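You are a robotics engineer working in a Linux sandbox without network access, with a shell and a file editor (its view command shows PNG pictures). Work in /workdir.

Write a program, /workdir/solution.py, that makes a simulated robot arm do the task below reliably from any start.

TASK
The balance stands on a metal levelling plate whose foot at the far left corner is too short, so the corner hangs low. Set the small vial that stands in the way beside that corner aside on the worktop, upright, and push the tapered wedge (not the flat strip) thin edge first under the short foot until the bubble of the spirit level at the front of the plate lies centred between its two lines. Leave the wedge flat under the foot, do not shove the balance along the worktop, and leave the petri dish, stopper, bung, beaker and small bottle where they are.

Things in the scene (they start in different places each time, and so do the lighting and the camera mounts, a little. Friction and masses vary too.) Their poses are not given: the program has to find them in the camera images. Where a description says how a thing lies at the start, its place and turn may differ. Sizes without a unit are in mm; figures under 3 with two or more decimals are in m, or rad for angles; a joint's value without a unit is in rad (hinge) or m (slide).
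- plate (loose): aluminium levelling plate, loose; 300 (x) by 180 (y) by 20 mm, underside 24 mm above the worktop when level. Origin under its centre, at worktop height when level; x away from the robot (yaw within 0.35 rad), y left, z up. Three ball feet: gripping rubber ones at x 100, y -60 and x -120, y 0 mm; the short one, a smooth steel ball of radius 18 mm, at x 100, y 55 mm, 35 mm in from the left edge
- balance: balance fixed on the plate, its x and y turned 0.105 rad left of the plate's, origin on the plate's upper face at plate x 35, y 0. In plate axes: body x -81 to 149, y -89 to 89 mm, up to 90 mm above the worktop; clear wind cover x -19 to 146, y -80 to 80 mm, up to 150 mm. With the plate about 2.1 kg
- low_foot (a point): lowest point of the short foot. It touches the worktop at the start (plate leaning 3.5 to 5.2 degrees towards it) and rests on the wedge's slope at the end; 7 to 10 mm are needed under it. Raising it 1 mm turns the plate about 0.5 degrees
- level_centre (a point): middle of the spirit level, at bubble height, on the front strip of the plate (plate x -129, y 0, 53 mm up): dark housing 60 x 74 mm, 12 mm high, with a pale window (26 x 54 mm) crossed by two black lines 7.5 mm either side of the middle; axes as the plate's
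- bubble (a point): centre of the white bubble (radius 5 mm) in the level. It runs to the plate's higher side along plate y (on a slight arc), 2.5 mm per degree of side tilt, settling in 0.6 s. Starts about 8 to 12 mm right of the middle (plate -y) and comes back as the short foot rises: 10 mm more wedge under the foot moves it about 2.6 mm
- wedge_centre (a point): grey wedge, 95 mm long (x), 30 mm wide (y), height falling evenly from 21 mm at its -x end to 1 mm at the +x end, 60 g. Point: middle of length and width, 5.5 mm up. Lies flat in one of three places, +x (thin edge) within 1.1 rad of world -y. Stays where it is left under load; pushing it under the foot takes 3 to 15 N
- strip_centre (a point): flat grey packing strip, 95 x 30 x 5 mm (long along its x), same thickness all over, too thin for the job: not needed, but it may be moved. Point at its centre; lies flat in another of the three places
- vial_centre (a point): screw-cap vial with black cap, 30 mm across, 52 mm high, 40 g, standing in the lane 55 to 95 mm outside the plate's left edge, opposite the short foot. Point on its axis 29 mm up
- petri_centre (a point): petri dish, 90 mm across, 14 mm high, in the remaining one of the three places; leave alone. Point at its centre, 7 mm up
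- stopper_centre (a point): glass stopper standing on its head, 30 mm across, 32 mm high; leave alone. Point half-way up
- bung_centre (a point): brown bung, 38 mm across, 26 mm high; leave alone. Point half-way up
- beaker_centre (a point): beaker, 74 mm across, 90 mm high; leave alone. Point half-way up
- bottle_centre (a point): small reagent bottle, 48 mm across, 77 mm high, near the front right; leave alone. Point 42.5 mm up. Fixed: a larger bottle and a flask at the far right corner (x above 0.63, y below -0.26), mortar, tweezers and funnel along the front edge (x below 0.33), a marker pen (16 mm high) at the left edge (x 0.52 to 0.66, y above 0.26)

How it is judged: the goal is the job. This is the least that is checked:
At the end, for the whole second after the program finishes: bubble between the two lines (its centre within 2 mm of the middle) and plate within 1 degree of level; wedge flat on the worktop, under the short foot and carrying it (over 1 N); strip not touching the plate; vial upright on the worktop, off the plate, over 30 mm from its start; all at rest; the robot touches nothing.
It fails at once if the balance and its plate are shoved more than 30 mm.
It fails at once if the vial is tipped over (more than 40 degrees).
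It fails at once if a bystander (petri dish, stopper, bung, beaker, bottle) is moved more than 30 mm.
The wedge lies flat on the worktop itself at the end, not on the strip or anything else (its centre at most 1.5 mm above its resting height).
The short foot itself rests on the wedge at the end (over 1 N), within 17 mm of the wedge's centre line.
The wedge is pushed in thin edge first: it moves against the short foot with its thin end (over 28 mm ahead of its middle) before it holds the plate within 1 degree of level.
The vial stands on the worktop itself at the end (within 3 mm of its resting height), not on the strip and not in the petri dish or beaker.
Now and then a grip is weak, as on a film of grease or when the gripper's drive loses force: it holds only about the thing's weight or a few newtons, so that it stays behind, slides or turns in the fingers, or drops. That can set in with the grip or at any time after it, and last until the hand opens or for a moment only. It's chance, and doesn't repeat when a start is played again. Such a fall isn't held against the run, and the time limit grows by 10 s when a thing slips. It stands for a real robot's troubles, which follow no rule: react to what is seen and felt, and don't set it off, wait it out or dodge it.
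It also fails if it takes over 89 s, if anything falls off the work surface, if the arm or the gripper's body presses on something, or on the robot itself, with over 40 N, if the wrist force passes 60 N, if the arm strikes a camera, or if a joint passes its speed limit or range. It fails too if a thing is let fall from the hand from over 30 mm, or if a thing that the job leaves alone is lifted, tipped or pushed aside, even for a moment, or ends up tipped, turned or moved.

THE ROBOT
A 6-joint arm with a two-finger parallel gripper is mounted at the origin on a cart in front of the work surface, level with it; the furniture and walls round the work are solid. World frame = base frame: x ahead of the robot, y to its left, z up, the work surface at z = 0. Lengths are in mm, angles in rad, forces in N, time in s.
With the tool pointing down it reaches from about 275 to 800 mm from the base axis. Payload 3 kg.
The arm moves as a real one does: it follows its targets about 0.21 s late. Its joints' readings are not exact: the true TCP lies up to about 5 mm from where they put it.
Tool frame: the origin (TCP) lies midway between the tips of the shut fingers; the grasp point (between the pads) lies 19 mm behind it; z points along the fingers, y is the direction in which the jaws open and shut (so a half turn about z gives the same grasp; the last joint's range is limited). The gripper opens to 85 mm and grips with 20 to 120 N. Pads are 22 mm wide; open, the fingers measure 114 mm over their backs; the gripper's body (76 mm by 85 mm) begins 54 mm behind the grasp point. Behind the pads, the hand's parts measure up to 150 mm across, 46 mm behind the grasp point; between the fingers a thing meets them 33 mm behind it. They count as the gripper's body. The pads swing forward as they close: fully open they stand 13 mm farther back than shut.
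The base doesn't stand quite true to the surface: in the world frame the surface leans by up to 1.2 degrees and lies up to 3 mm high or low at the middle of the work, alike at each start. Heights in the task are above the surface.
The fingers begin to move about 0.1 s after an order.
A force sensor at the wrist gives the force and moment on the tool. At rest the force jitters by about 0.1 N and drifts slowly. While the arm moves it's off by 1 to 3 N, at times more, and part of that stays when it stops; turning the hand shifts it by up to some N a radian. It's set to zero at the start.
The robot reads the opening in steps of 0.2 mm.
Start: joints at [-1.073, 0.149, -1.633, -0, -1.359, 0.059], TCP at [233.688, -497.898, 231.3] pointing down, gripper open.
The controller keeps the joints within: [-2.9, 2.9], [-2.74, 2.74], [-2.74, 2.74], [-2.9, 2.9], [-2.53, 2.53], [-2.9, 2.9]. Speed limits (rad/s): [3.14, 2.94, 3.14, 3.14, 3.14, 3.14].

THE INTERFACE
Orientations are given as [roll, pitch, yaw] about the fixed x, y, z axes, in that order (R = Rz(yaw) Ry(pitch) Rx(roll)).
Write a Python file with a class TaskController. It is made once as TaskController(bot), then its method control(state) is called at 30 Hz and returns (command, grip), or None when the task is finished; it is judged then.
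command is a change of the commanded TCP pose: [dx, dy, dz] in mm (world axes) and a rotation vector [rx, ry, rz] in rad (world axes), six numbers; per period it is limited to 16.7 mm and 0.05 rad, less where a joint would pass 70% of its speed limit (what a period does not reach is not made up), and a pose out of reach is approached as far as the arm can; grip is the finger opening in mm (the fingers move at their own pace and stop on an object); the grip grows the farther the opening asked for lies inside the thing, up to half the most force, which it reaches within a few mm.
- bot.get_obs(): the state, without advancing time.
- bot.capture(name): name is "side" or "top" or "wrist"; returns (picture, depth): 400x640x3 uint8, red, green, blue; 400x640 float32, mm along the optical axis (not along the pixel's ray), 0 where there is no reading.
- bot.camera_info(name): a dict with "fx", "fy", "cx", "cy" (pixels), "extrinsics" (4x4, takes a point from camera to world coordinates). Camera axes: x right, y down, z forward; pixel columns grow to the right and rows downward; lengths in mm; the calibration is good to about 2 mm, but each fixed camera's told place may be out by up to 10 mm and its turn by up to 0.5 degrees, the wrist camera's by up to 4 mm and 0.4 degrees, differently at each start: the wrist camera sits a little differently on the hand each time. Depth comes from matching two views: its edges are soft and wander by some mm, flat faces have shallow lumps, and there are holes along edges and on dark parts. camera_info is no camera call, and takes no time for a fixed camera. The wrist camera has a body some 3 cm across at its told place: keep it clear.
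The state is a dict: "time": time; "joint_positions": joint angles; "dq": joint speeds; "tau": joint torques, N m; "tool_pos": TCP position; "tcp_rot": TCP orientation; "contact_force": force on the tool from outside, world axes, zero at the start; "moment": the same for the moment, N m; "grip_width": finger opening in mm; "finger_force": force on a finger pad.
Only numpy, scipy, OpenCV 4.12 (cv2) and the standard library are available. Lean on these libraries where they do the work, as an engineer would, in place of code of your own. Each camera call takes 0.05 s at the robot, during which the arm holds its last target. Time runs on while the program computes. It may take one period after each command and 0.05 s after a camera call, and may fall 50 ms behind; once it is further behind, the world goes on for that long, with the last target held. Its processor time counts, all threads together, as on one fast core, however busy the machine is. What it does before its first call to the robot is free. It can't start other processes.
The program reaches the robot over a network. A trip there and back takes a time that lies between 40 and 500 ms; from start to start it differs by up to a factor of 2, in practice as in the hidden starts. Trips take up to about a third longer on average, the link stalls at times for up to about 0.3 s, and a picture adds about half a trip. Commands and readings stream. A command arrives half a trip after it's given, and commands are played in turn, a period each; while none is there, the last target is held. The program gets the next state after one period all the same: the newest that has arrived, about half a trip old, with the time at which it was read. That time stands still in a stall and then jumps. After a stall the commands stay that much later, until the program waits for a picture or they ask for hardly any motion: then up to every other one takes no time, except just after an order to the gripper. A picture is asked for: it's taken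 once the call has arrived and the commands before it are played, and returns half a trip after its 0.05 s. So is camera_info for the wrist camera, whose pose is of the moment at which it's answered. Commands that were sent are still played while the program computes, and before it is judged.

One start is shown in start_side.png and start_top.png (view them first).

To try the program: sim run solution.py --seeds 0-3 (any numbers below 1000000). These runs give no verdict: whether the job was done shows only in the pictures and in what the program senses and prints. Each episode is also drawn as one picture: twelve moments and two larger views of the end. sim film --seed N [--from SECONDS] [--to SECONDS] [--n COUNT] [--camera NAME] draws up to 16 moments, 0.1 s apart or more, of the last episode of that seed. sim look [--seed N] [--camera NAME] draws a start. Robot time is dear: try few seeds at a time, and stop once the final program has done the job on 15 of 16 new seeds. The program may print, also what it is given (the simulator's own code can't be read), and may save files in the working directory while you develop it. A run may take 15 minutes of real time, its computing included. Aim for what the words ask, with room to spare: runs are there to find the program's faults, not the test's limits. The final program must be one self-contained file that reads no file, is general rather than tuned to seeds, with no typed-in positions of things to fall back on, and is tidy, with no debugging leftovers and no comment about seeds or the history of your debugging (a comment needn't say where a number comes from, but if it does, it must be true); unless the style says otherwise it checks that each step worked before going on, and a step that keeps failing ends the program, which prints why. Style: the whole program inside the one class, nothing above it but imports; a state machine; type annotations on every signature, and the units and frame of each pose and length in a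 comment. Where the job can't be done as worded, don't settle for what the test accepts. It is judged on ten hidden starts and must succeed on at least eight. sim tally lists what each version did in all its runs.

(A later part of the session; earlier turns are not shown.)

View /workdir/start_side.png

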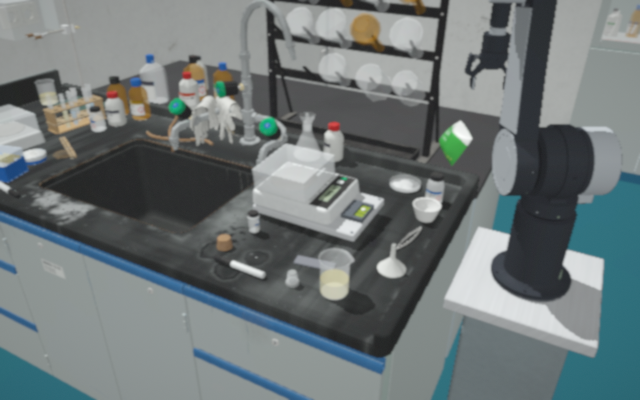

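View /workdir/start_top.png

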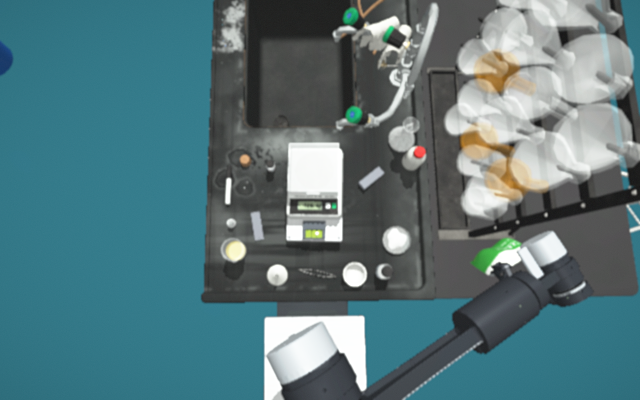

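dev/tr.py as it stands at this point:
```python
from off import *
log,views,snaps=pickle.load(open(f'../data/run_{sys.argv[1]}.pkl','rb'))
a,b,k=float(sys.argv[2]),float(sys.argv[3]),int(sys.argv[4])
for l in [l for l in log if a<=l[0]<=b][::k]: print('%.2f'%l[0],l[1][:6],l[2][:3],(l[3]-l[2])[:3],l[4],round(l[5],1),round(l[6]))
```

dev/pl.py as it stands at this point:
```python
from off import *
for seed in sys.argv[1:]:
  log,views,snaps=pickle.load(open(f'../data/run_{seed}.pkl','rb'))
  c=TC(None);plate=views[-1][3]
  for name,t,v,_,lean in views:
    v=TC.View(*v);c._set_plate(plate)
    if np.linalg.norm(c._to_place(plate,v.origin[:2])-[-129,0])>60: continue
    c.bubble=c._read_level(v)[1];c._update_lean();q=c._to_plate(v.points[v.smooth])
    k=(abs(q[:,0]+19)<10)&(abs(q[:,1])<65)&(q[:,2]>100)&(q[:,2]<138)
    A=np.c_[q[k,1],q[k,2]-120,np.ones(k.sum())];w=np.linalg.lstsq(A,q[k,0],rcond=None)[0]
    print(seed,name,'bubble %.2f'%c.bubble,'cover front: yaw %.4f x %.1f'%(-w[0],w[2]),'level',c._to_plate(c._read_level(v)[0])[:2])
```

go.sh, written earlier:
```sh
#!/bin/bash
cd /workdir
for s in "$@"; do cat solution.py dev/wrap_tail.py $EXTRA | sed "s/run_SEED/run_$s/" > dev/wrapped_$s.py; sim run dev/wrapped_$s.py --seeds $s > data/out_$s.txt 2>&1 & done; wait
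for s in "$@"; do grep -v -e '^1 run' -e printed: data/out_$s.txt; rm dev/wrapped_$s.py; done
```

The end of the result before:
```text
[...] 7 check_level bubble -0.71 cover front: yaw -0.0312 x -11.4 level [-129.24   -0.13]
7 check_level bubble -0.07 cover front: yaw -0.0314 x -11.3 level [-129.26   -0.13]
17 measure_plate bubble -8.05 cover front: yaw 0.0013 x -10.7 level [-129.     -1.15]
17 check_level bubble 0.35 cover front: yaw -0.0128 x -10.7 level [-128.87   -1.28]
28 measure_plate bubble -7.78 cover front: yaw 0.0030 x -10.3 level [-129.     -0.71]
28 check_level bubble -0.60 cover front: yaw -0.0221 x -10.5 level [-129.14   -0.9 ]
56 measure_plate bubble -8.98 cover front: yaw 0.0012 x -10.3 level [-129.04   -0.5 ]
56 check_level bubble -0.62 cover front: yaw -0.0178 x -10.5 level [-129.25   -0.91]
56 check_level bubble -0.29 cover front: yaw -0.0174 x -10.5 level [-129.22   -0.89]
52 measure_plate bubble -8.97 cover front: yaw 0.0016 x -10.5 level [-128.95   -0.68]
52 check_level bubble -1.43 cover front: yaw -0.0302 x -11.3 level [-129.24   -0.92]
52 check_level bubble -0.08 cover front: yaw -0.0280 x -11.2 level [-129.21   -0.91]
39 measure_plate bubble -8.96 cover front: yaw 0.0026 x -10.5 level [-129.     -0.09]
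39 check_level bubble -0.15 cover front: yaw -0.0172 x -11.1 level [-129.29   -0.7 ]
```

```bash
cd /workdir && cat dev/ends.py; sim film --seed 105 --from 36 --to 49 --n 16 --camera top; python3 -c "
import cv2,glob,os
f=max(glob.glob('pics/*.png'),key=os.path.getmtime);print(f,cv2.imread(f).shape)"; cat data/out_52.txt; cat data/out_7.txt
```

```text
import sys,glob,cv2,numpy as np,subprocess
rows=[]
for s in sys.argv[1:]:
    f=sorted(glob.glob(f'/workdir/pics/film_*_{s}.png'),key=lambda f:int(f.split('_')[-2]))[-1];im=cv2.imread(f)
    st=cv2.imread(subprocess.run(['sim','look','--seed',s,'--camera','top'],capture_output=True,text=True).stdout.split()[-1])
    st=cv2.resize(st[100:310,195:445],(500,420),interpolation=cv2.INTER_CUBIC)
    top=im[675:1125,600:];top=cv2.resize(top[112:349,164:445],(500,420),interpolation=cv2.INTER_CUBIC)
    top=np.clip(top*1.5,0,255).astype('u1');cv2.putText(st,s,(5,25),0,0.8,(0,255,255),2)
    rows.append(np.hstack([st,top,cv2.resize(im[675:1125,:600],(560,420))]))
cv2.imwrite('/workdir/pics/a.png',np.vstack(rows))
picture: /workdir/pics/part_2_105.png
pics/part_2_105.png (900, 1200, 3)
seed 52: ran (53.09 s, 1.51 s of it while the program computed)
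  peaks (forces smoothed over 0.04 s; joint_speed as a share of its limit): {'wrist_N': 14.02, 'joint_speed': 0.41}
  printed:
    [0.0] survey
       mount [  74.89   12.74 -147.21] plate [535.49  -0.59  -0.3 ] hints [array([ 477.5, -262.5])]
    [0.0] measure_plate
       plate [531.63   9.07  -0.3 ] [-3.86  9.67  0.01] bubble -8.96 vial [ 94.23 146.64]
    [5.7] move_vial
       grip [663.38 115.78  17.     1.34   0.3    0.  ]
       lower to 17.0: False at 19.4 0.5s [ 1.06  0.12 -0.21]
       width 27.9 59.8
       lower to 18.0: False at 20.3 0.8s [ 1.54 -0.02  0.03]
    [13.3] check_vial
       vial [181.81 151.53]
    [15.0] find_wedge
       wedge [  14.93 -272.94] heading -2.353
    [17.4] carry_wedge
       route z [48. 69. 64. 61. 64. 62. 62. 62. 66. 74. 66. 33. 32. 30. 25.]
       grip [ 482.61 -247.29    4.49    0.49    0.3     0.  ]
       lower to 4.5: False at 6.9 0.4s [ 0.63 -0.32 -0.22]
       width 28.2 61.4
       lower to 5.5: False at 7.9 1.0s [ 1.15  0.27 -0.55]
    [32.3] find_wedge
       wedge [ 99.99 176.79] heading -1.575
    [33.7] push_wedge
       pushed to [100.08 127.47] Fmax 9.9
    [42.2] check_level
       bubble -1.43
    [44.2] push_wedge
       pushed to [100.08 123.04] Fmax 9.9
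    [49.5] check_level
       bubble -0.08
    done at 51.6 s: the bubble is -0.08 mm off the middle
seed 52 drawn, picture: /workdir/pics/film_44_52.png
1 run
seed 7: ran (50.18 s, 1.49 s of it while the program computed)
  peaks (forces smoothed over 0.04 s; joint_speed as a share of its limit): {'wrist_N': 16.86, 'joint_speed': 0.42}
  printed:
    [0.0] survey
       mount [  72.1    13.56 -143.12] plate [567.22  16.74  -0.18] hints [array([517.5, 147.5])]
    [0.0] measure_plate
       plate [564.02  14.64  -0.17] [-3.2 -2.1  0. ] bubble -8.39 vial [ 84.95 170.54]
    [5.7] move_vial
       grip [673.   163.56  17.     0.88   0.3    0.  ]
       lower to 17.0: False at 19.4 0.4s [-2.51  0.48 -0.09]
       width 27.9 59.2
       lower to 18.0: False at 20.5 1.5s [-2.37  0.21 -0.5 ]
    [14.0] check_vial
       vial [  7.95 215.66]
    [15.6] find_wedge
       wedge [-72.37 114.77] heading -1.544
    [16.9] carry_wedge
       route z [108.  82.  78.  66.]
       grip [515.05 158.87   3.68   1.43   0.15   0.  ]
       lower to 3.7: False at 6.0 0.4s [-3.09 -0.3  -0.03]
       width 28.2 61.4
       lower to 4.7: False at 7.0 1.0s [-3.68 -0.4  -0.47]
       lower to 4.7: False at 7.2 1.6s [-2.92 -0.47 -0.35]
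    [30.9] find_wedge
       wedge [100.57 127.62] heading -1.567
    [32.1] push_wedge
       pushed to [100.23 127.96] Fmax 6.3
    [39.4] check_level
       bubble -0.79
    [41.4] push_wedge
       pushed to [100.22 126.06] Fmax 6.3
    [46.7] check_level
       bubble -0.09
    done at 48.7 s: the bubble is -0.09 mm off the middle
seed 7 drawn, picture: /workdir/pics/film_52_7.png
1 run
```

View /workdir/pics/part_2_105.png

```bash
cd /workdir/dev; python3 tr.py 52 35.5 41.5 3; python3 tr.py 7 34 38.6 3
```

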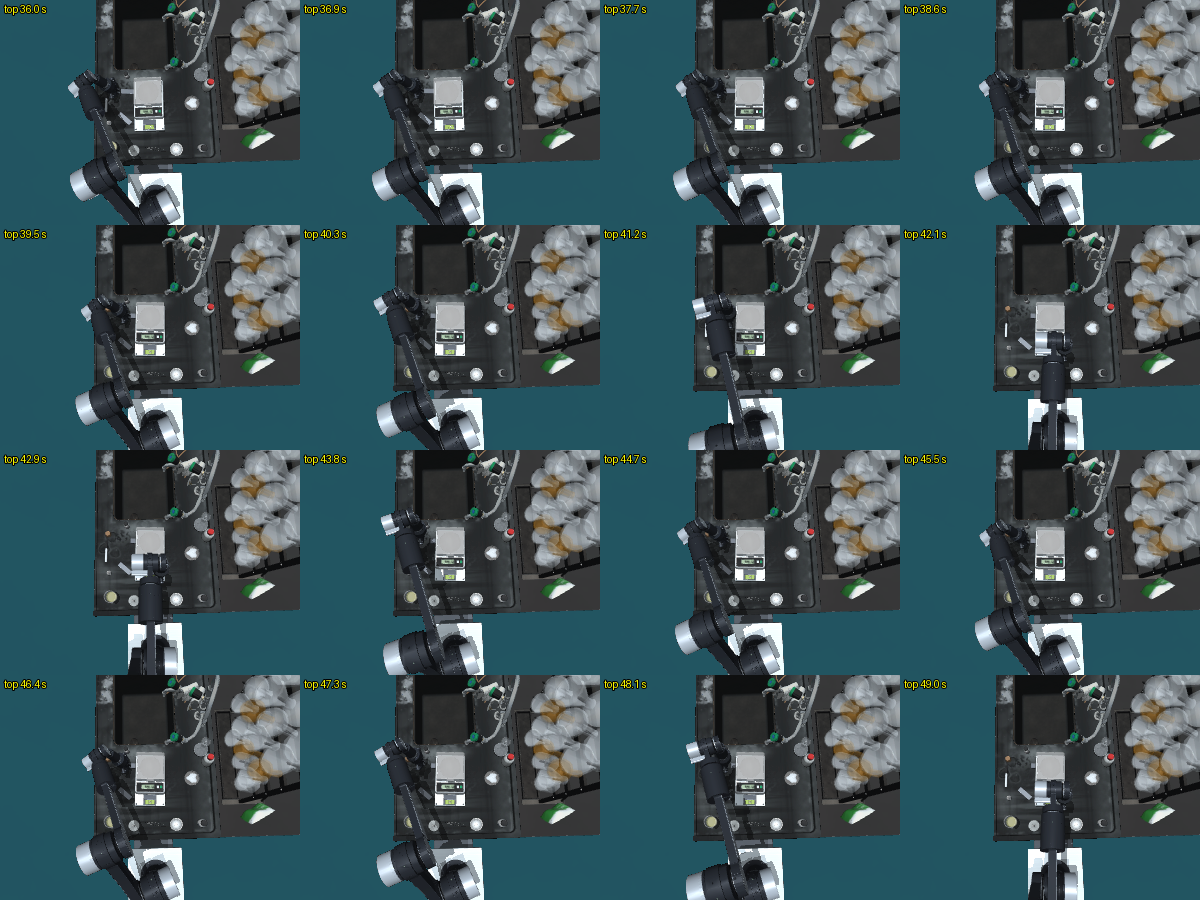

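```text
35.50 push_w [697.83 209.17  26.99] [ 0.79  0.23 25.26] [ 0.54 -0.74 -0.08] 9.9 0
35.59 push_w [697.83 209.17  17.9 ] [ 0.37 -0.22 30.23] [ 0.57 -0.19  0.06] 9.9 0
35.70 push_w [697.83 209.17  11.54] [-0.65 -0.69 31.36] [0.95 0.4  0.46] 9.9 0
35.80 push_w [697.83 209.17   7.9 ] [ 1.07  0.2  27.89] [ 1.26 -0.56  1.14] 9.9 0
35.90 push_w [697.83 209.17   6.99] [ 2.34  0.85 20.81] [ 0.98 -0.12 -0.54] 9.9 0
35.99 push_w [697.83 209.17   6.99] [ 2.26  0.82 13.52] [1.19 0.2  0.35] 9.9 0
36.10 push_w [697.83 209.17   6.99] [0.98 0.24 6.26] [ 1.27  0.13 -0.24] 9.9 0
36.20 push_w [697.83 209.17   6.99] [ 0.44 -0.02  2.87] [ 1.43 -0.31 -0.35] 9.9 0
36.30 push_w [697.36 207.64   6.99] [0.86 1.46 1.73] [ 1.08  0.34 -0.27] 9.9 0
36.40 push_w [696.26 204.07   6.99] [1.95 5.01 1.34] [ 0.95 -0.02 -0.15] 9.9 0
36.50 push_w [695.08 200.25   6.99] [3.   8.76 1.02] [ 1.16 -0.02 -0.13] 9.9 0
36.60 push_w [693.9  196.42   6.99] [ 3.28 12.08 -0.39] [ 1.01  0.07 -0.26] 9.9 0
36.70 push_w [692.73 192.6    6.99] [ 2.02 14.6  -3.86] [1.31 0.42 0.18] 9.9 0
36.80 push_w [691.55 188.78   6.99] [ 2.   17.53 -4.76] [1.37 0.76 0.3 ] 9.9 0
36.90 push_w [690.37 184.96   6.99] [ 1.36 17.59 -3.29] [ 0.77  0.02 -0.04] 9.9 0
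37.00 push_w [689.19 181.13   6.99] [ 2.61 16.33 -1.64] [1.84 0.19 0.21] 9.9 0
37.10 push_w [688.02 177.31   6.99] [ 3.66 15.04 -0.38] [ 1.55 -0.58 -0.05] 9.9 0
37.20 push_w [686.84 173.49   6.99] [ 4.1  14.35  0.13] [-0.1   1.18  0.01] 9.9 0
37.30 push_w [685.66 169.66   6.99] [ 4.3  13.98  0.32] [ 1.3  -0.27  0.21] 9.9 0
37.40 push_w [684.49 165.84   6.99] [ 4.39 13.86  0.42] [ 1.12 -0.13 -0.04] 9.9 0
37.50 push_w [683.31 162.02   6.99] [ 4.44 13.85  0.49] [0.57 1.22 0.04] 9.9 0
37.59 push_w [682.13 158.2    6.99] [ 4.56 14.17  0.53] [ 1.26  0.06 -0.04] 9.9 0
37.70 push_w [680.95 154.37   6.99] [ 4.46 13.87  0.54] [ 0.74 -0.06 -0.09] 9.9 0
37.80 push_w [679.78 150.55   6.99] [ 4.47 13.89  0.55] [0.51 0.08 0.46] 9.9 0
37.90 push_w [678.6  146.73   6.99] [ 4.48 13.89  0.57] [0.85 0.42 0.34] 9.9 0
38.00 push_w [677.42 142.91   6.99] [ 4.48 13.89  0.56] [1.49 0.3  0.51] 9.9 0
38.10 push_w [676.24 139.08   6.99] [ 4.48 13.9   0.57] [1.6  0.96 0.01] 9.9 0
38.20 push_w [675.49 136.62   6.99] [ 4.06 12.54  0.57] [1.07 0.49 0.29] 9.9 0
38.30 push_w [675.34 136.14   6.99] [3.03 9.19 0.57] [0.86 0.42 0.35] 9.9 0
38.40 push_w [675.02 135.11   6.99] [2.19 6.46 0.58] [ 1.46 -0.08  0.02] 9.9 0
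38.50 push_w [674.49 133.39   6.99] [2.1  5.78 0.69] [2.   3.83 0.63] 9.9 2
38.59 push_w [673.96 131.67   6.99] [2.3  6.47 0.91] [2.71 4.03 0.01] 9.9 2
38.70 push_w [673.43 129.95   6.99] [2.16 6.8  0.75] [2.6  4.63 0.76] 9.9 2
38.79 push_w [672.9  128.23   6.99] [2.31 6.63 0.67] [2.68 4.   1.02] 9.9 2
38.89 push_w [672.37 126.51   6.99] [2.19 6.54 0.56] [2.4  4.43 0.46] 9.9 2
39.00 push_w [671.84 124.79   6.99] [2.13 6.25 0.58] [2.29 4.73 0.69] 9.9 2
39.10 push_w [671.31 123.07   6.99] [2.08 6.13 0.56] [2.41 4.21 0.53] 9.9 2
39.20 push_w [670.78 121.35   6.99] [2.04 6.07 0.52] [2.75 4.25 0.1 ] 9.9 2
39.30 push_w [670.25 119.63   6.99] [2.02 6.07 0.51] [2.26 3.93 0.69] 9.9 2
39.40 push_w [669.72 117.91   6.99] [2.02 6.08 0.5 ] [2.69 3.59 0.16] 9.9 2
39.50 push_w [669.19 116.19   6.99] [2.   6.09 0.49] [2.21 3.74 0.23] 9.9 2
39.60 push_w [668.66 114.47   6.99] [2.   6.09 0.49] [2.52 3.76 0.17] 9.9 2
39.69 push_w [668.13 112.75   6.99] [2.04 6.24 0.48] [ 2.02  3.19 -0.26] 9.9 2
39.80 push_w [667.6  111.03   6.99] [2.   6.09 0.48] [2.97 4.08 0.07] 9.9 2
39.90 push_w [667.07 109.31   6.99] [2.   6.09 0.48] [ 2.14  4.12 -0.65] 9.9 2
40.00 push_w [666.54 107.59   6.99] [1.99 6.09 0.47] [ 2.7   4.06 -0.58] 9.9 2
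40.09 push_w [666.01 105.87   6.99] [2.04 6.23 0.47] [ 2.1   3.89 -0.64] 9.9 2
40.20 push_w [665.48 104.15   6.99] [1.99 6.09 0.47] [ 2.27  3.12 -1.06] 9.9 2
40.30 push_w [664.95 102.43   6.99] [2.   6.09 0.47] [ 2.15  2.86 -1.32] 9.9 2
40.40 push_w [664.55 101.13   6.99] [1.87 5.67 0.46] [ 2.29  3.29 -1.28] 9.9 2
40.50 push_w [664.46 100.83   6.99] [1.43 4.24 0.47] [ 2.43  3.78 -1.64] 9.9 2
40.60 push_w [664.46 100.83   6.99] [0.91 2.54 0.48] [ 2.41  3.43 -1.52] 9.9 2
40.70 push_w [664.46 100.83   6.99] [0.47 1.06 0.52] [ 2.26  3.6  -0.96] 9.9 2
40.80 push_w [665.62 104.59   6.99] [-0.9  -3.51  0.59] [ 1.95  3.39 -1.5 ] 9.9 2
40.90 push_w [666.22 106.53   7.56] [-1.58 -5.75  0.02] [ 2.13  3.41 -1.64] 9.9 2
40.99 push_w [666.68 108.04  12.66] [-2.06 -7.31 -5.09] [ 1.86  3.12 -1.51] 9.9 2
41.10 push_w [667.61 111.05  22.85] [ -2.98 -10.32 -15.28] [ 2.03  3.2  -1.4 ] 9.9 2
41.20 push_w [668.84 115.04  36.36] [ -3.39 -14.16 -28.08] [0.99 0.05 0.45] 9.9 0
41.30 push_w [669.68 117.77  45.6 ] [ -2.93 -16.53 -33.83] [ 1.47 -1.09  0.57] 9.9 0
41.40 push_w [670.06 119.    49.74] [ -2.97 -15.34 -33.07] [ 1.18 -0.66 -0.41] 9.9 0
41.50 push_w [670.26 119.65  53.39] [ -2.4  -11.92 -27.52] [ 1.27  0.24 -1.64] 9.9 0
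34.02 push_w [695.55 185.57  20.63] [-0.25  0.29 28.05] [-3.4   0.06 -0.36] 9.9 0
34.12 push_w [695.55 185.57  13.36] [ 0.79  0.32 30.22] [-3.37 -0.45  1.39] 9.9 0
34.23 push_w [695.55 185.57   8.81] [ 1.95  0.68 28.22] [-3.03 -0.3   0.95] 9.9 0
34.33 push_w [695.55 185.57   6.99] [ 3.    1.1  22.14] [-2.72 -0.54 -0.36] 9.9 0
34.42 push_w [695.55 185.57   6.99] [ 2.67  0.93 13.93] [-2.68  0.2  -0.08] 9.9 0
34.52 push_w [695.55 185.57   6.99] [1.27 0.32 6.93] [-3.07 -0.82 -0.17] 9.9 0
34.62 push_w [695.55 185.57   6.99] [0.59 0.01 3.12] [-3.12 -0.14 -0.32] 9.9 0
34.73 push_w [695.41 184.78   6.99] [0.6  0.73 1.79] [-3.13  0.19 -0.16] 9.9 0
34.83 push_w [694.85 181.63   6.99] [1.14 3.87 1.37] [-3.39 -0.43 -0.18] 9.9 0
34.92 push_w [694.16 177.69   6.99] [1.74 7.76 1.1 ] [-3.13 -0.24  0.06] 9.9 0
35.02 push_w [693.46 173.75   6.99] [ 1.88 11.4   0.25] [-3.06  0.13  0.03] 9.9 0
35.12 push_w [692.77 169.81   6.99] [ 0.9  14.46 -2.11] [-2.71 -0.37  0.34] 9.9 0
35.23 push_w [692.07 165.87   6.99] [-0.79 16.97 -5.05] [-3.12 -0.48 -1.04] 9.9 0
35.33 push_w [691.38 161.93   6.99] [-0.55 17.21 -4.46] [-3.61  0.11 -0.07] 9.9 0
35.42 push_w [690.91 159.3    6.99] [ 0.66 14.79 -2.04] [-2.99 -0.83  0.02] 9.9 0
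35.52 push_w [690.82 158.74   6.99] [ 1.06 10.28 -0.44] [-3.27 -0.33 -0.35] 9.9 0
35.62 push_w [690.63 157.68   6.99] [0.98 6.74 0.15] [-3.11  0.24  0.14] 9.9 0
35.72 push_w [690.32 155.91   6.99] [1.07 5.74 0.38] [-2.81  3.36 -0.15] 9.9 2
35.83 push_w [690.   154.14   6.99] [1.36 6.31 0.7 ] [-2.63  4.41  0.17] 9.9 2
35.92 push_w [689.69 152.36   6.99] [1.27 6.95 0.64] [-2.26  4.47  0.42] 9.9 2
36.02 push_w [689.38 150.59   6.99] [1.3  6.78 0.56] [-2.55  4.12 -0.31] 9.9 2
36.12 push_w [689.06 148.82   6.99] [1.27 6.29 0.54] [-2.51  3.94  0.96] 9.9 2
36.23 push_w [688.75 147.04   6.99] [1.24 6.16 0.54] [-2.62  3.63  0.73] 9.9 2
36.32 push_w [688.44 145.27   6.99] [1.25 6.19 0.56] [-2.57  3.59  0.6 ] 9.9 2
36.42 push_w [688.13 143.5    6.99] [1.22 6.12 0.52] [-2.28  4.18  0.13] 9.9 2
36.52 push_w [687.81 141.73   6.99] [1.17 5.96 0.5 ] [-2.1   3.85 -0.07] 9.9 2
36.62 push_w [687.5  139.95   6.99] [1.16 5.96 0.49] [-2.7   3.5  -0.23] 9.9 2
36.72 push_w [687.19 138.18   6.99] [1.18 6.12 0.48] [-2.45  3.66 -0.47] 9.9 2
36.83 push_w [686.87 136.41   6.99] [1.15 5.98 0.48] [-2.98  3.82 -0.4 ] 9.9 2
36.92 push_w [686.56 134.64   6.99] [1.14 5.98 0.47] [-2.3   4.   -0.65] 9.9 2
37.02 push_w [686.25 132.86   6.99] [1.14 5.98 0.47] [-2.37  3.46 -0.57] 9.9 2
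37.12 push_w [685.94 131.09   6.99] [1.15 5.98 0.48] [-2.03  3.2  -0.87] 9.9 2
37.23 push_w [685.62 129.32   6.99] [1.15 5.99 0.48] [-2.14  3.44 -0.94] 9.9 2
37.33 push_w [685.31 127.55   6.99] [1.15 5.99 0.49] [-2.39  3.85 -1.01] 9.9 2
37.42 push_w [685.   125.77   6.99] [1.15 5.99 0.48] [-2.41  3.61 -1.15] 9.9 2
37.52 push_w [684.69 124.     6.99] [1.15 5.99 0.48] [-2.76  3.72 -1.63] 9.9 2
37.62 push_w [684.5  122.93   6.99] [1.03 5.29 0.48] [-2.65  3.48 -1.38] 9.9 2
37.73 push_w [684.47 122.8    6.99] [0.74 3.64 0.49] [-1.87  3.45 -1.55] 9.9 2
37.82 push_w [684.47 122.8    6.99] [0.52 2.02 0.61] [-2.18  3.53 -1.16] 9.9 2
37.92 push_w [684.59 123.46   6.99] [0.19 0.13 0.61] [-2.66  3.28 -0.95] 9.9 2
38.02 push_w [685.38 127.94   6.99] [-0.73 -5.06  0.6 ] [-2.29  3.4  -1.37] 9.9 2
38.12 push_w [685.58 129.05   8.69] [-0.95 -6.33 -1.11] [-2.35  3.37 -1.3 ] 9.9 2
38.23 push_w [685.94 131.12  15.49] [-1.31 -8.4  -7.9 ] [-2.48  3.32 -1.17] 9.9 2
38.33 push_w [686.58 134.74  27.38] [ -1.95 -12.03 -19.79] [-2.51  3.29 -1.22] 9.9 2
38.42 push_w [687.26 138.59  40.01] [ -1.64 -15.68 -30.86] [-3.08 -0.14 -0.16] 9.9 0
38.52 push_w [687.67 140.89  47.54] [ -1.7  -16.77 -34.31] [-2.5  -0.26  0.1 ] 9.9 0
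```

```bash
cd /workdir && cp solution.py dev/solution_v30.py && cat > dev/e_common.py <<'E'

def _setup(self):
    self.lane_bench = self.bench
    meet = self._push_pose(self.wedge)
    ball_rise = self.FOOT_RADIUS * (np.hypot(1, self.WEDGE_SLOPE) - 1)
    seat = self.WEDGE_HALF[0] + (self.WEDGE_MID_HEIGHT + ball_rise - self.foot_gap) / self.WEDGE_SLOPE
    distance = np.linalg.norm(self._foot() - self._thick_end(self.wedge))
    travel = distance - seat + self.PLATE_GIVE
    touch = distance - 95 - 5.9
    print('   touch at',touch,'travel',travel)
    self.opening = self.PUSH_OPENING
    yield from self._approach(self._pushed(meet, -7), vertical=True)
    return meet,touch,travel
def _finish(self,meet):
    yield from self._settle(1.2)
    self.pushed_to = self._pushed(meet, self._advance_from(meet))
    yield from self._move([self._pushed(self.pushed_to, -5)], self.SLOW)
    yield from self._withdraw()
    return "check_level"
def _cl(self):
    yield from Base._check_level(self)
    return "done"
TaskController._check_level=_cl
E
cat dev/e_common.py - > dev/e_fast.py <<'E'
def _pw(self):
    meet,touch,travel=yield from _setup(self)
    yield from self._move([self._pushed(meet, travel-10)], 90.0)
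    yield from self._move([self._pushed(meet, travel)], 18.0)
    return (yield from _finish(self,meet))
TaskController._push_wedge=_pw
E
cat dev/e_common.py - > dev/e_step.py <<'E'
def _pw(self):
    meet,touch,travel=yield from _setup(self)
    for d in np.r_[np.arange(touch-6,travel,3.5),travel]:
        yield from self._move([self._pushed(meet, d)], 18.0)
        yield from self._settle(1.2)
        pics=self.bot.capture('wrist'); self.state=self.bot.get_obs()
        v=self._wrist_view(*pics); p=v.points[v.valid]; q=self._to_place(self.plate,p[:,:2])
        out=[]
        for x0 in (-20,130):
            k=(abs(q[:,0]-x0)<15)&(abs(q[:,1]-88)<25)&(p[:,2]>24)&(p[:,2]<32)
            out.append(np.median(q[k,1]) if k.sum()>5 else np.nan)
        k=(abs(q[:,0]-90)<30)&(abs(q[:,1]-20)<30)&(p[:,2]>120)
        print('   adv %.1f edge'%(self._advance_from(meet)-touch),np.array(out),'top',np.median(p[k,2]).round(2) if k.sum() else None,self.state['contact_force'])
    return (yield from _finish(self,meet))
TaskController._push_wedge=_pw
E
for e in e_common e_fast e_step; do echo == $e; EXTRA=dev/$e.py dev/go.sh 105 | sed -n '/push_wedge/,$p'; (cd dev; python3 pl.py 105); cp data/run_105.pkl data/run_105$e.pkl; done; sim tally | tail -3
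```

```text
== e_common
    [33.0] push_wedge
       pushed to [ 99.9  126.62] Fmax 7.6
    [40.1] check_level
       bubble -1.11
    done at 42.0 s: the bubble is -1.11 mm off the middle
seed 105 drawn, picture: /workdir/pics/film_75_105.png
105 measure_plate bubble -8.72 cover front: yaw 0.0000 x -10.4 level [-128.97    0.72]
105 check_level bubble -1.15 cover front: yaw -0.0300 x -11.0 level [-129.38    0.49]
== e_fast
    [34.3] push_wedge
       touch at 20.41340798328111 travel 59.7629147690718
       pushed to [ 99.67 126.23] Fmax 7.3
    [39.9] check_level
       bubble -0.10
    done at 41.8 s: the bubble is -0.10 mm off the middle
seed 105 drawn, picture: /workdir/pics/film_76_105.png
105 measure_plate bubble -8.80 cover front: yaw -0.0009 x -10.4 level [-128.98    0.9 ]
105 check_level bubble -0.10 cover front: yaw -0.0187 x -10.9 level [-129.3    0.5]
== e_step
    [33.0] push_wedge
       touch at 20.656205757055325 travel 59.258045612783945
       adv -5.9 edge [nan nan] top None [-1.89 -3.3   0.42]
       adv -2.5 edge [nan nan] top None [-2.04 -2.49  0.07]
       adv 1.1 edge [nan nan] top None [-1.89  1.65  0.98]
       adv 4.5 edge [nan nan] top None [-1.71  1.55  1.32]
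       adv 8.2 edge [nan nan] top None [-1.65  1.49  0.89]
       adv 11.9 edge [nan nan] top None [-1.89  1.25  0.69]
       adv 15.1 edge [nan nan] top None [-1.83  1.27  0.69]
       adv 18.7 edge [nan nan] top None [-1.96  1.04  0.21]
       adv 22.4 edge [nan nan] top None [-1.85  0.91 -0.27]
       adv 25.6 edge [nan nan] top None [-1.88  0.78 -0.41]
       adv 29.3 edge [nan nan] top None [-1.95  0.88 -0.75]
       adv 32.6 edge [nan nan] top None [-1.93  0.71 -0.98]
       adv 36.2 edge [nan nan] top None [-1.96  0.57 -1.18]
       adv 39.0 edge [nan nan] top None [-1.76  0.43 -1.34]
       pushed to [ 99.89 125.67] Fmax 7.3
    [48.4] check_level
       bubble -1.13
    done at 50.4 s: the bubble is -1.13 mm off the middle
seed 105 drawn, picture: /workdir/pics/film_77_105.png
105 measure_plate bubble -8.82 cover front: yaw 0.0010 x -10.4 level [-128.98    0.7 ]
105 check_level bubble -1.11 cover front: yaw -0.0300 x -11.0 level [-129.31    0.47]
version 31, dev/wrapped_105.py: 1 runs, on seeds 105; peak wrist force 23 N, highest fall 0 mm, largest shift of a thing to be left alone 11 mm
version 32, dev/wrapped_105.py: 1 runs, on seeds 105; peak wrist force 21 N, highest fall 0 mm, largest shift of a thing to be left alone 8 mm
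version 33, dev/wrapped_105.py: 1 runs, on seeds 105; peak wrist force 23 N, highest fall 0 mm, largest shift of a thing to be left alone 11 mm
```

```bash
cd /workdir && grep -h "done at" data/f_1*.txt; sim film --seed 111 --from 0 --to 100 --n 2 --camera top; python3 -c "
import cv2,glob,os
f=max(glob.glob('pics/*.png'),key=os.path.getmtime);print(f,cv2.imread(f).shape)"; sim film --help | head -20
```

```text
    done at 53.8 s: the bubble is -0.44 mm off the middle
    done at 41.7 s: the bubble is -0.24 mm off the middle
    done at 37.4 s: the bubble is -0.11 mm off the middle
    done at 52.7 s: the bubble is +0.04 mm off the middle
    done at 52.3 s: the bubble is -0.11 mm off the middle
    done at 49.5 s: the bubble is -0.13 mm off the middle
    done at 39.8 s: the bubble is -0.65 mm off the middle
    done at 60.3 s: the bubble is -0.30 mm off the middle
    done at 37.5 s: the bubble is -0.57 mm off the middle
    done at 46.5 s: the bubble is +0.03 mm off the middle
    done at 44.5 s: the bubble is +0.21 mm off the middle
    done at 43.0 s: the bubble is -0.03 mm off the middle
    done at 43.5 s: the bubble is +0.42 mm off the middle
    done at 38.3 s: the bubble is -0.61 mm off the middle
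    done at 44.9 s: the bubble is -0.29 mm off the middle
    done at 46.4 s: the bubble is -0.28 mm off the middle
picture: /workdir/pics/part_3_111.png
pics/part_3_111.png (450, 1200, 3)
usage: sim film [-h] [--seed SEED] [--from START] [--to STOP] [--n N]
                [--camera CAMERA]

options:
  -h, --help       show this help message and exit
  --seed SEED
  --from START
  --to STOP
  --n N
  --camera CAMERA
```

```bash
cd /workdir && cat > dev/turn.py <<'E'
import sys,subprocess,cv2,numpy as np
tiles=[]
for s in sys.argv[1:]:
    f=subprocess.run(['sim','film','--seed',s,'--from','0','--to','100','--n','2','--camera','top'],capture_output=True,text=True).stdout.split()[-1]
    im=cv2.imread(f);a,b=im[:,:600],im[:,600:]
    c=[cv2.resize(x[125:235,240:360],(240,220),interpolation=cv2.INTER_CUBIC) for x in (a,b)]
    cv2.putText(c[0],s,(5,20),0,0.6,(0,255,255),2)
    tiles.append(np.hstack(c+[np.clip(cv2.absdiff(*c)*1.5,0,255).astype('u1')]))
cv2.imwrite('pics/a.png',np.vstack([np.hstack(tiles[i:i+2]) for i in range(0,len(tiles),2)]))
E
python3 dev/turn.py $(seq 100 115)
```

View /workdir/pics/a.png

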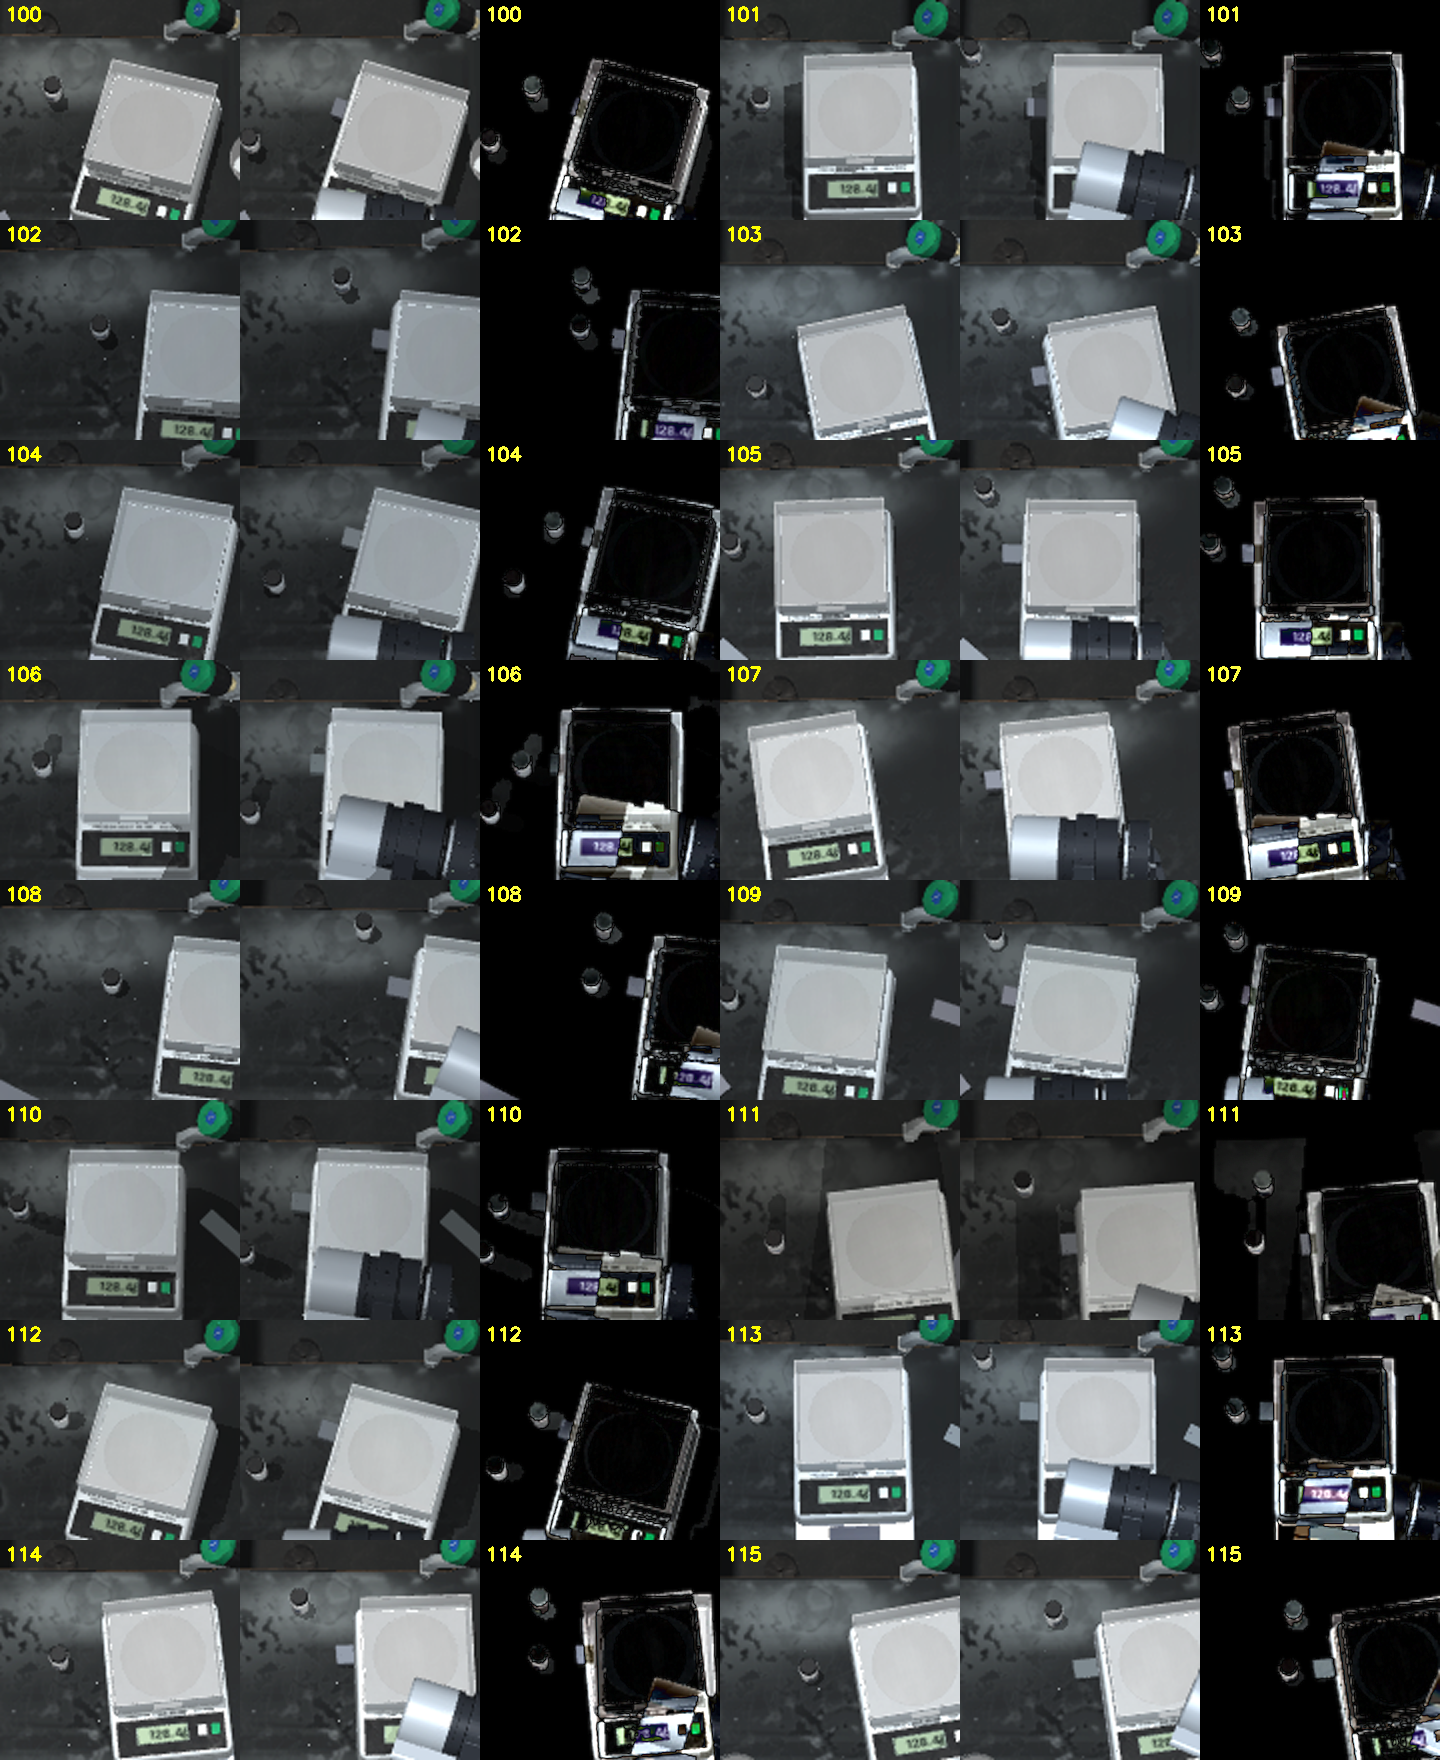

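```bash
cd /workdir && sed 's/90.0)/150.0)/' dev/e_fast.py > dev/e_fast2.py; for e in e_common e_fast e_fast2; do echo == $e; EXTRA=dev/$e.py dev/go.sh 114 | sed -n '/push_wedge/,$p'; (cd dev; python3 pl.py 114); cp data/run_114.pkl data/run_114$e.pkl; done; sim tally | tail -3; cd dev; python3 tr.py 114e_common 30.5 35.5 3
```

```text
== e_common
    [26.8] push_wedge
       pushed to [100.64 125.23] Fmax 7.0
    [35.1] check_level
       bubble -2.95
    done at 37.1 s: the bubble is -2.95 mm off the middle
seed 114 drawn, picture: /workdir/pics/film_78_114.png
114 measure_plate bubble -9.01 cover front: yaw -0.0005 x -10.6 level [-129.02    0.1 ]
114 check_level bubble -2.90 cover front: yaw -0.0407 x -11.3 level [-129.02   -0.08]
== e_fast
    [27.3] push_wedge
       touch at 68.0943645400641 travel 108.58647352004903
       pushed to [100.11 125.19] Fmax 7.4
    [33.4] check_level
       bubble -0.87
    done at 35.4 s: the bubble is -0.87 mm off the middle
seed 114 drawn, picture: /workdir/pics/film_79_114.png
114 measure_plate bubble -9.02 cover front: yaw 0.0007 x -10.6 level [-129.02   -0.07]
114 check_level bubble -0.88 cover front: yaw -0.0219 x -10.8 level [-128.93   -0.32]
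== e_fast2
    [27.1] push_wedge
       touch at 67.8399116170045 travel 108.26005481299477
       pushed to [100.9  124.94] Fmax 7.9
    [32.9] check_level
       bubble -0.79
    done at 34.8 s: the bubble is -0.79 mm off the middle
seed 114 drawn, picture: /workdir/pics/film_80_114.png
114 measure_plate bubble -9.02 cover front: yaw 0.0000 x -10.6 level [-129.02    0.08]
114 check_level bubble -0.76 cover front: yaw -0.0202 x -10.7 level [-129.03   -0.34]
version 34, dev/wrapped_114.py: 1 runs, on seeds 114; peak wrist force 22 N, highest fall 0 mm, largest shift of a thing to be left alone 17 mm
version 35, dev/wrapped_114.py: 1 runs, on seeds 114; peak wrist force 22 N, highest fall 0 mm, largest shift of a thing to be left alone 9 mm
version 36, dev/wrapped_114.py: 1 runs, on seeds 114; peak wrist force 22 N, highest fall 0 mm, largest shift of a thing to be left alone 8 mm
30.52 push_w [641.52 128.13   6.99] [-1.07 13.78  0.41] [-2.69  1.39 -0.43] 9.9 0
30.62 push_w [641.84 124.14   6.99] [-1.05 13.8   0.48] [-3.28  1.55  0.13] 9.9 0
30.72 push_w [642.16 120.15   6.99] [-1.05 14.15  0.52] [-3.74  1.51 -0.5 ] 9.9 0
30.82 push_w [642.48 116.16   6.99] [-1.02 13.83  0.54] [-3.16  1.68 -1.22] 9.9 0
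30.92 push_w [642.8  112.18   6.99] [-1.05 14.17  0.55] [-3.61  1.42 -0.95] 9.9 0
31.01 push_w [643.12 108.19   6.99] [-1.07 14.51  0.55] [-3.54  1.11 -0.66] 9.9 0
31.12 push_w [643.43 104.2    6.99] [-1.04 14.17  0.56] [-3.17  0.89 -0.75] 9.9 0
31.22 push_w [643.66 101.38   6.99] [-0.95 13.01  0.56] [-3.71  1.26 -0.55] 9.9 0
31.32 push_w [643.71 100.71   6.99] [-0.65  9.36  0.57] [-3.41  1.53  0.06] 9.9 0
31.42 push_w [643.8   99.63   6.99] [-0.46  6.86  0.57] [-3.48  1.08  0.  ] 9.9 0
31.52 push_w [643.94  97.84   6.99] [-0.33  5.34  0.58] [-3.85  2.53  0.13] 9.9 1
31.62 push_w [644.09  96.04   6.99] [-0.18  6.05  0.64] [-3.86  4.96 -0.01] 9.9 2
31.73 push_w [644.23  94.25   6.99] [-0.27  6.7   0.64] [-3.48  5.37  0.83] 9.9 2
31.82 push_w [644.38  92.46   6.99] [-0.43  6.9   0.55] [-3.68  5.7   0.27] 9.9 2
31.93 push_w [644.52  90.66   6.99] [-0.27  6.47  0.66] [-4.25  5.55  0.11] 9.9 2
32.02 push_w [644.66  88.87   6.99] [-0.36  6.46  0.58] [-3.42  5.97  0.69] 9.9 2
32.12 push_w [644.81  87.07   6.99] [-0.35  6.2   0.59] [-3.79  5.35  0.13] 9.9 2
32.23 push_w [644.95  85.28   6.99] [-0.37  6.13  0.58] [-3.5   5.26 -0.07] 9.9 2
32.33 push_w [645.09  83.48   6.99] [-0.39  6.1   0.57] [-3.46  4.89  0.23] 9.9 2
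32.42 push_w [645.24  81.69   6.99] [-0.41  6.23  0.57] [-3.38  4.96  0.28] 9.9 2
32.52 push_w [645.38  79.9    6.99] [-0.43  6.21  0.56] [-3.06  5.1   0.55] 9.9 2
32.62 push_w [645.53  78.1    6.99] [-0.43  6.06  0.54] [-3.38  4.65 -0.36] 9.9 2
32.72 push_w [645.67  76.31   6.99] [-0.46  6.21  0.54] [-3.71  5.61  0.29] 9.9 2
32.83 push_w [645.81  74.51   6.99] [-0.45  6.07  0.54] [-3.69  4.92  0.33] 9.9 2
32.92 push_w [645.96  72.72   6.99] [-0.46  6.22  0.54] [-3.82  5.32 -0.07] 9.9 2
33.02 push_w [646.1   70.92   6.99] [-0.46  6.07  0.53] [-3.69  5.23  0.49] 9.9 2
33.12 push_w [646.24  69.13   6.99] [-0.44  6.08  0.54] [-3.91  4.99  0.45] 9.9 2
33.23 push_w [646.39  67.34   6.99] [-0.44  6.07  0.54] [-4.07  5.14  0.12] 9.9 2
33.33 push_w [646.53  65.54   6.99] [-0.44  6.08  0.54] [-3.93  4.97  0.65] 9.9 2
33.42 push_w [646.67  63.75   6.99] [-0.45  6.22  0.54] [-3.89  4.73  0.73] 9.9 2
33.52 push_w [646.8   62.13   6.99] [-0.43  6.06  0.54] [-3.79  4.96  0.17] 9.9 2
33.62 push_w [646.86  61.49   6.99] [-0.32  4.75  0.54] [-3.86  5.11  0.3 ] 9.9 2
33.73 push_w [646.86  61.49   6.99] [-0.18  2.97  0.54] [-4.16  5.19 -0.17] 9.9 2
33.82 push_w [646.86  61.49   6.99] [-0.07  1.47  0.54] [-4.07  4.25  0.24] 9.9 2
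33.92 push_w [646.54  65.46   6.99] [ 0.33 -3.61  0.54] [-3.84  4.82 -0.06] 9.9 2
34.02 push_w [646.36  67.73   8.01] [ 0.55 -6.29 -0.47] [-3.66  4.68  0.03] 9.9 2
34.12 push_w [646.13  70.56  17.18] [ 0.79 -9.15 -9.64] [-3.71  4.62 -0.12] 9.9 2
34.23 push_w [645.78  74.94  31.37] [  1.14 -13.53 -23.83] [-3.7   4.57  0.01] 9.9 2
34.32 push_w [645.63  76.79  37.37] [  1.3  -15.28 -29.69] [-3.56  2.48 -1.58] 9.9 1
34.42 push_w [645.53  78.07  44.15] [ -0.89 -15.01 -31.57] [-4.3   0.51 -1.09] 9.9 0
34.52 push_w [645.27  81.29  61.12] [ -0.92 -14.75 -38.67] [-3.82  0.92 -0.09] 9.9 0
34.62 push_w [644.86  86.43  88.27] [  1.18 -14.09 -54.97] [-3.84  2.17 -0.36] 9.9 0
34.72 push_w [644.31  93.3  124.47] [  1.31 -17.39 -83.83] [-2.71  0.4  -0.71] 9.9 0
34.81 push_w [643.83  99.26 155.92] [   0.4   -17.29 -104.17] [-2.08  1.7  -0.47] 9.9 0
34.92 push_w [643.51 103.29 177.18] [  -0.08  -14.05 -100.71] [-4.45 -0.85 -1.12] 9.9 0
35.02 push_w [643.34 105.39 188.27] [  0.01 -10.79 -84.59] [-4.09  2.17 -2.37] 9.9 0
35.08 check_ [642.57 104.84 190.  ] [  1.08  -6.39 -65.14] [-3.41  1.93  0.55] 9.9 0
35.23 check_ [635.85  96.95 190.  ] [  8.07   8.23 -27.35] [-3.28  2.65  0.06] 9.9 0
35.33 check_ [622.42  81.16 190.  ] [ 21.31  26.8  -11.4 ] [-3.19  1.21  1.07] 9.9 0
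35.42 check_ [602.27  57.48 190.  ] [40.88 50.59 -4.55] [-3.8   0.52  0.77] 9.9 0
```

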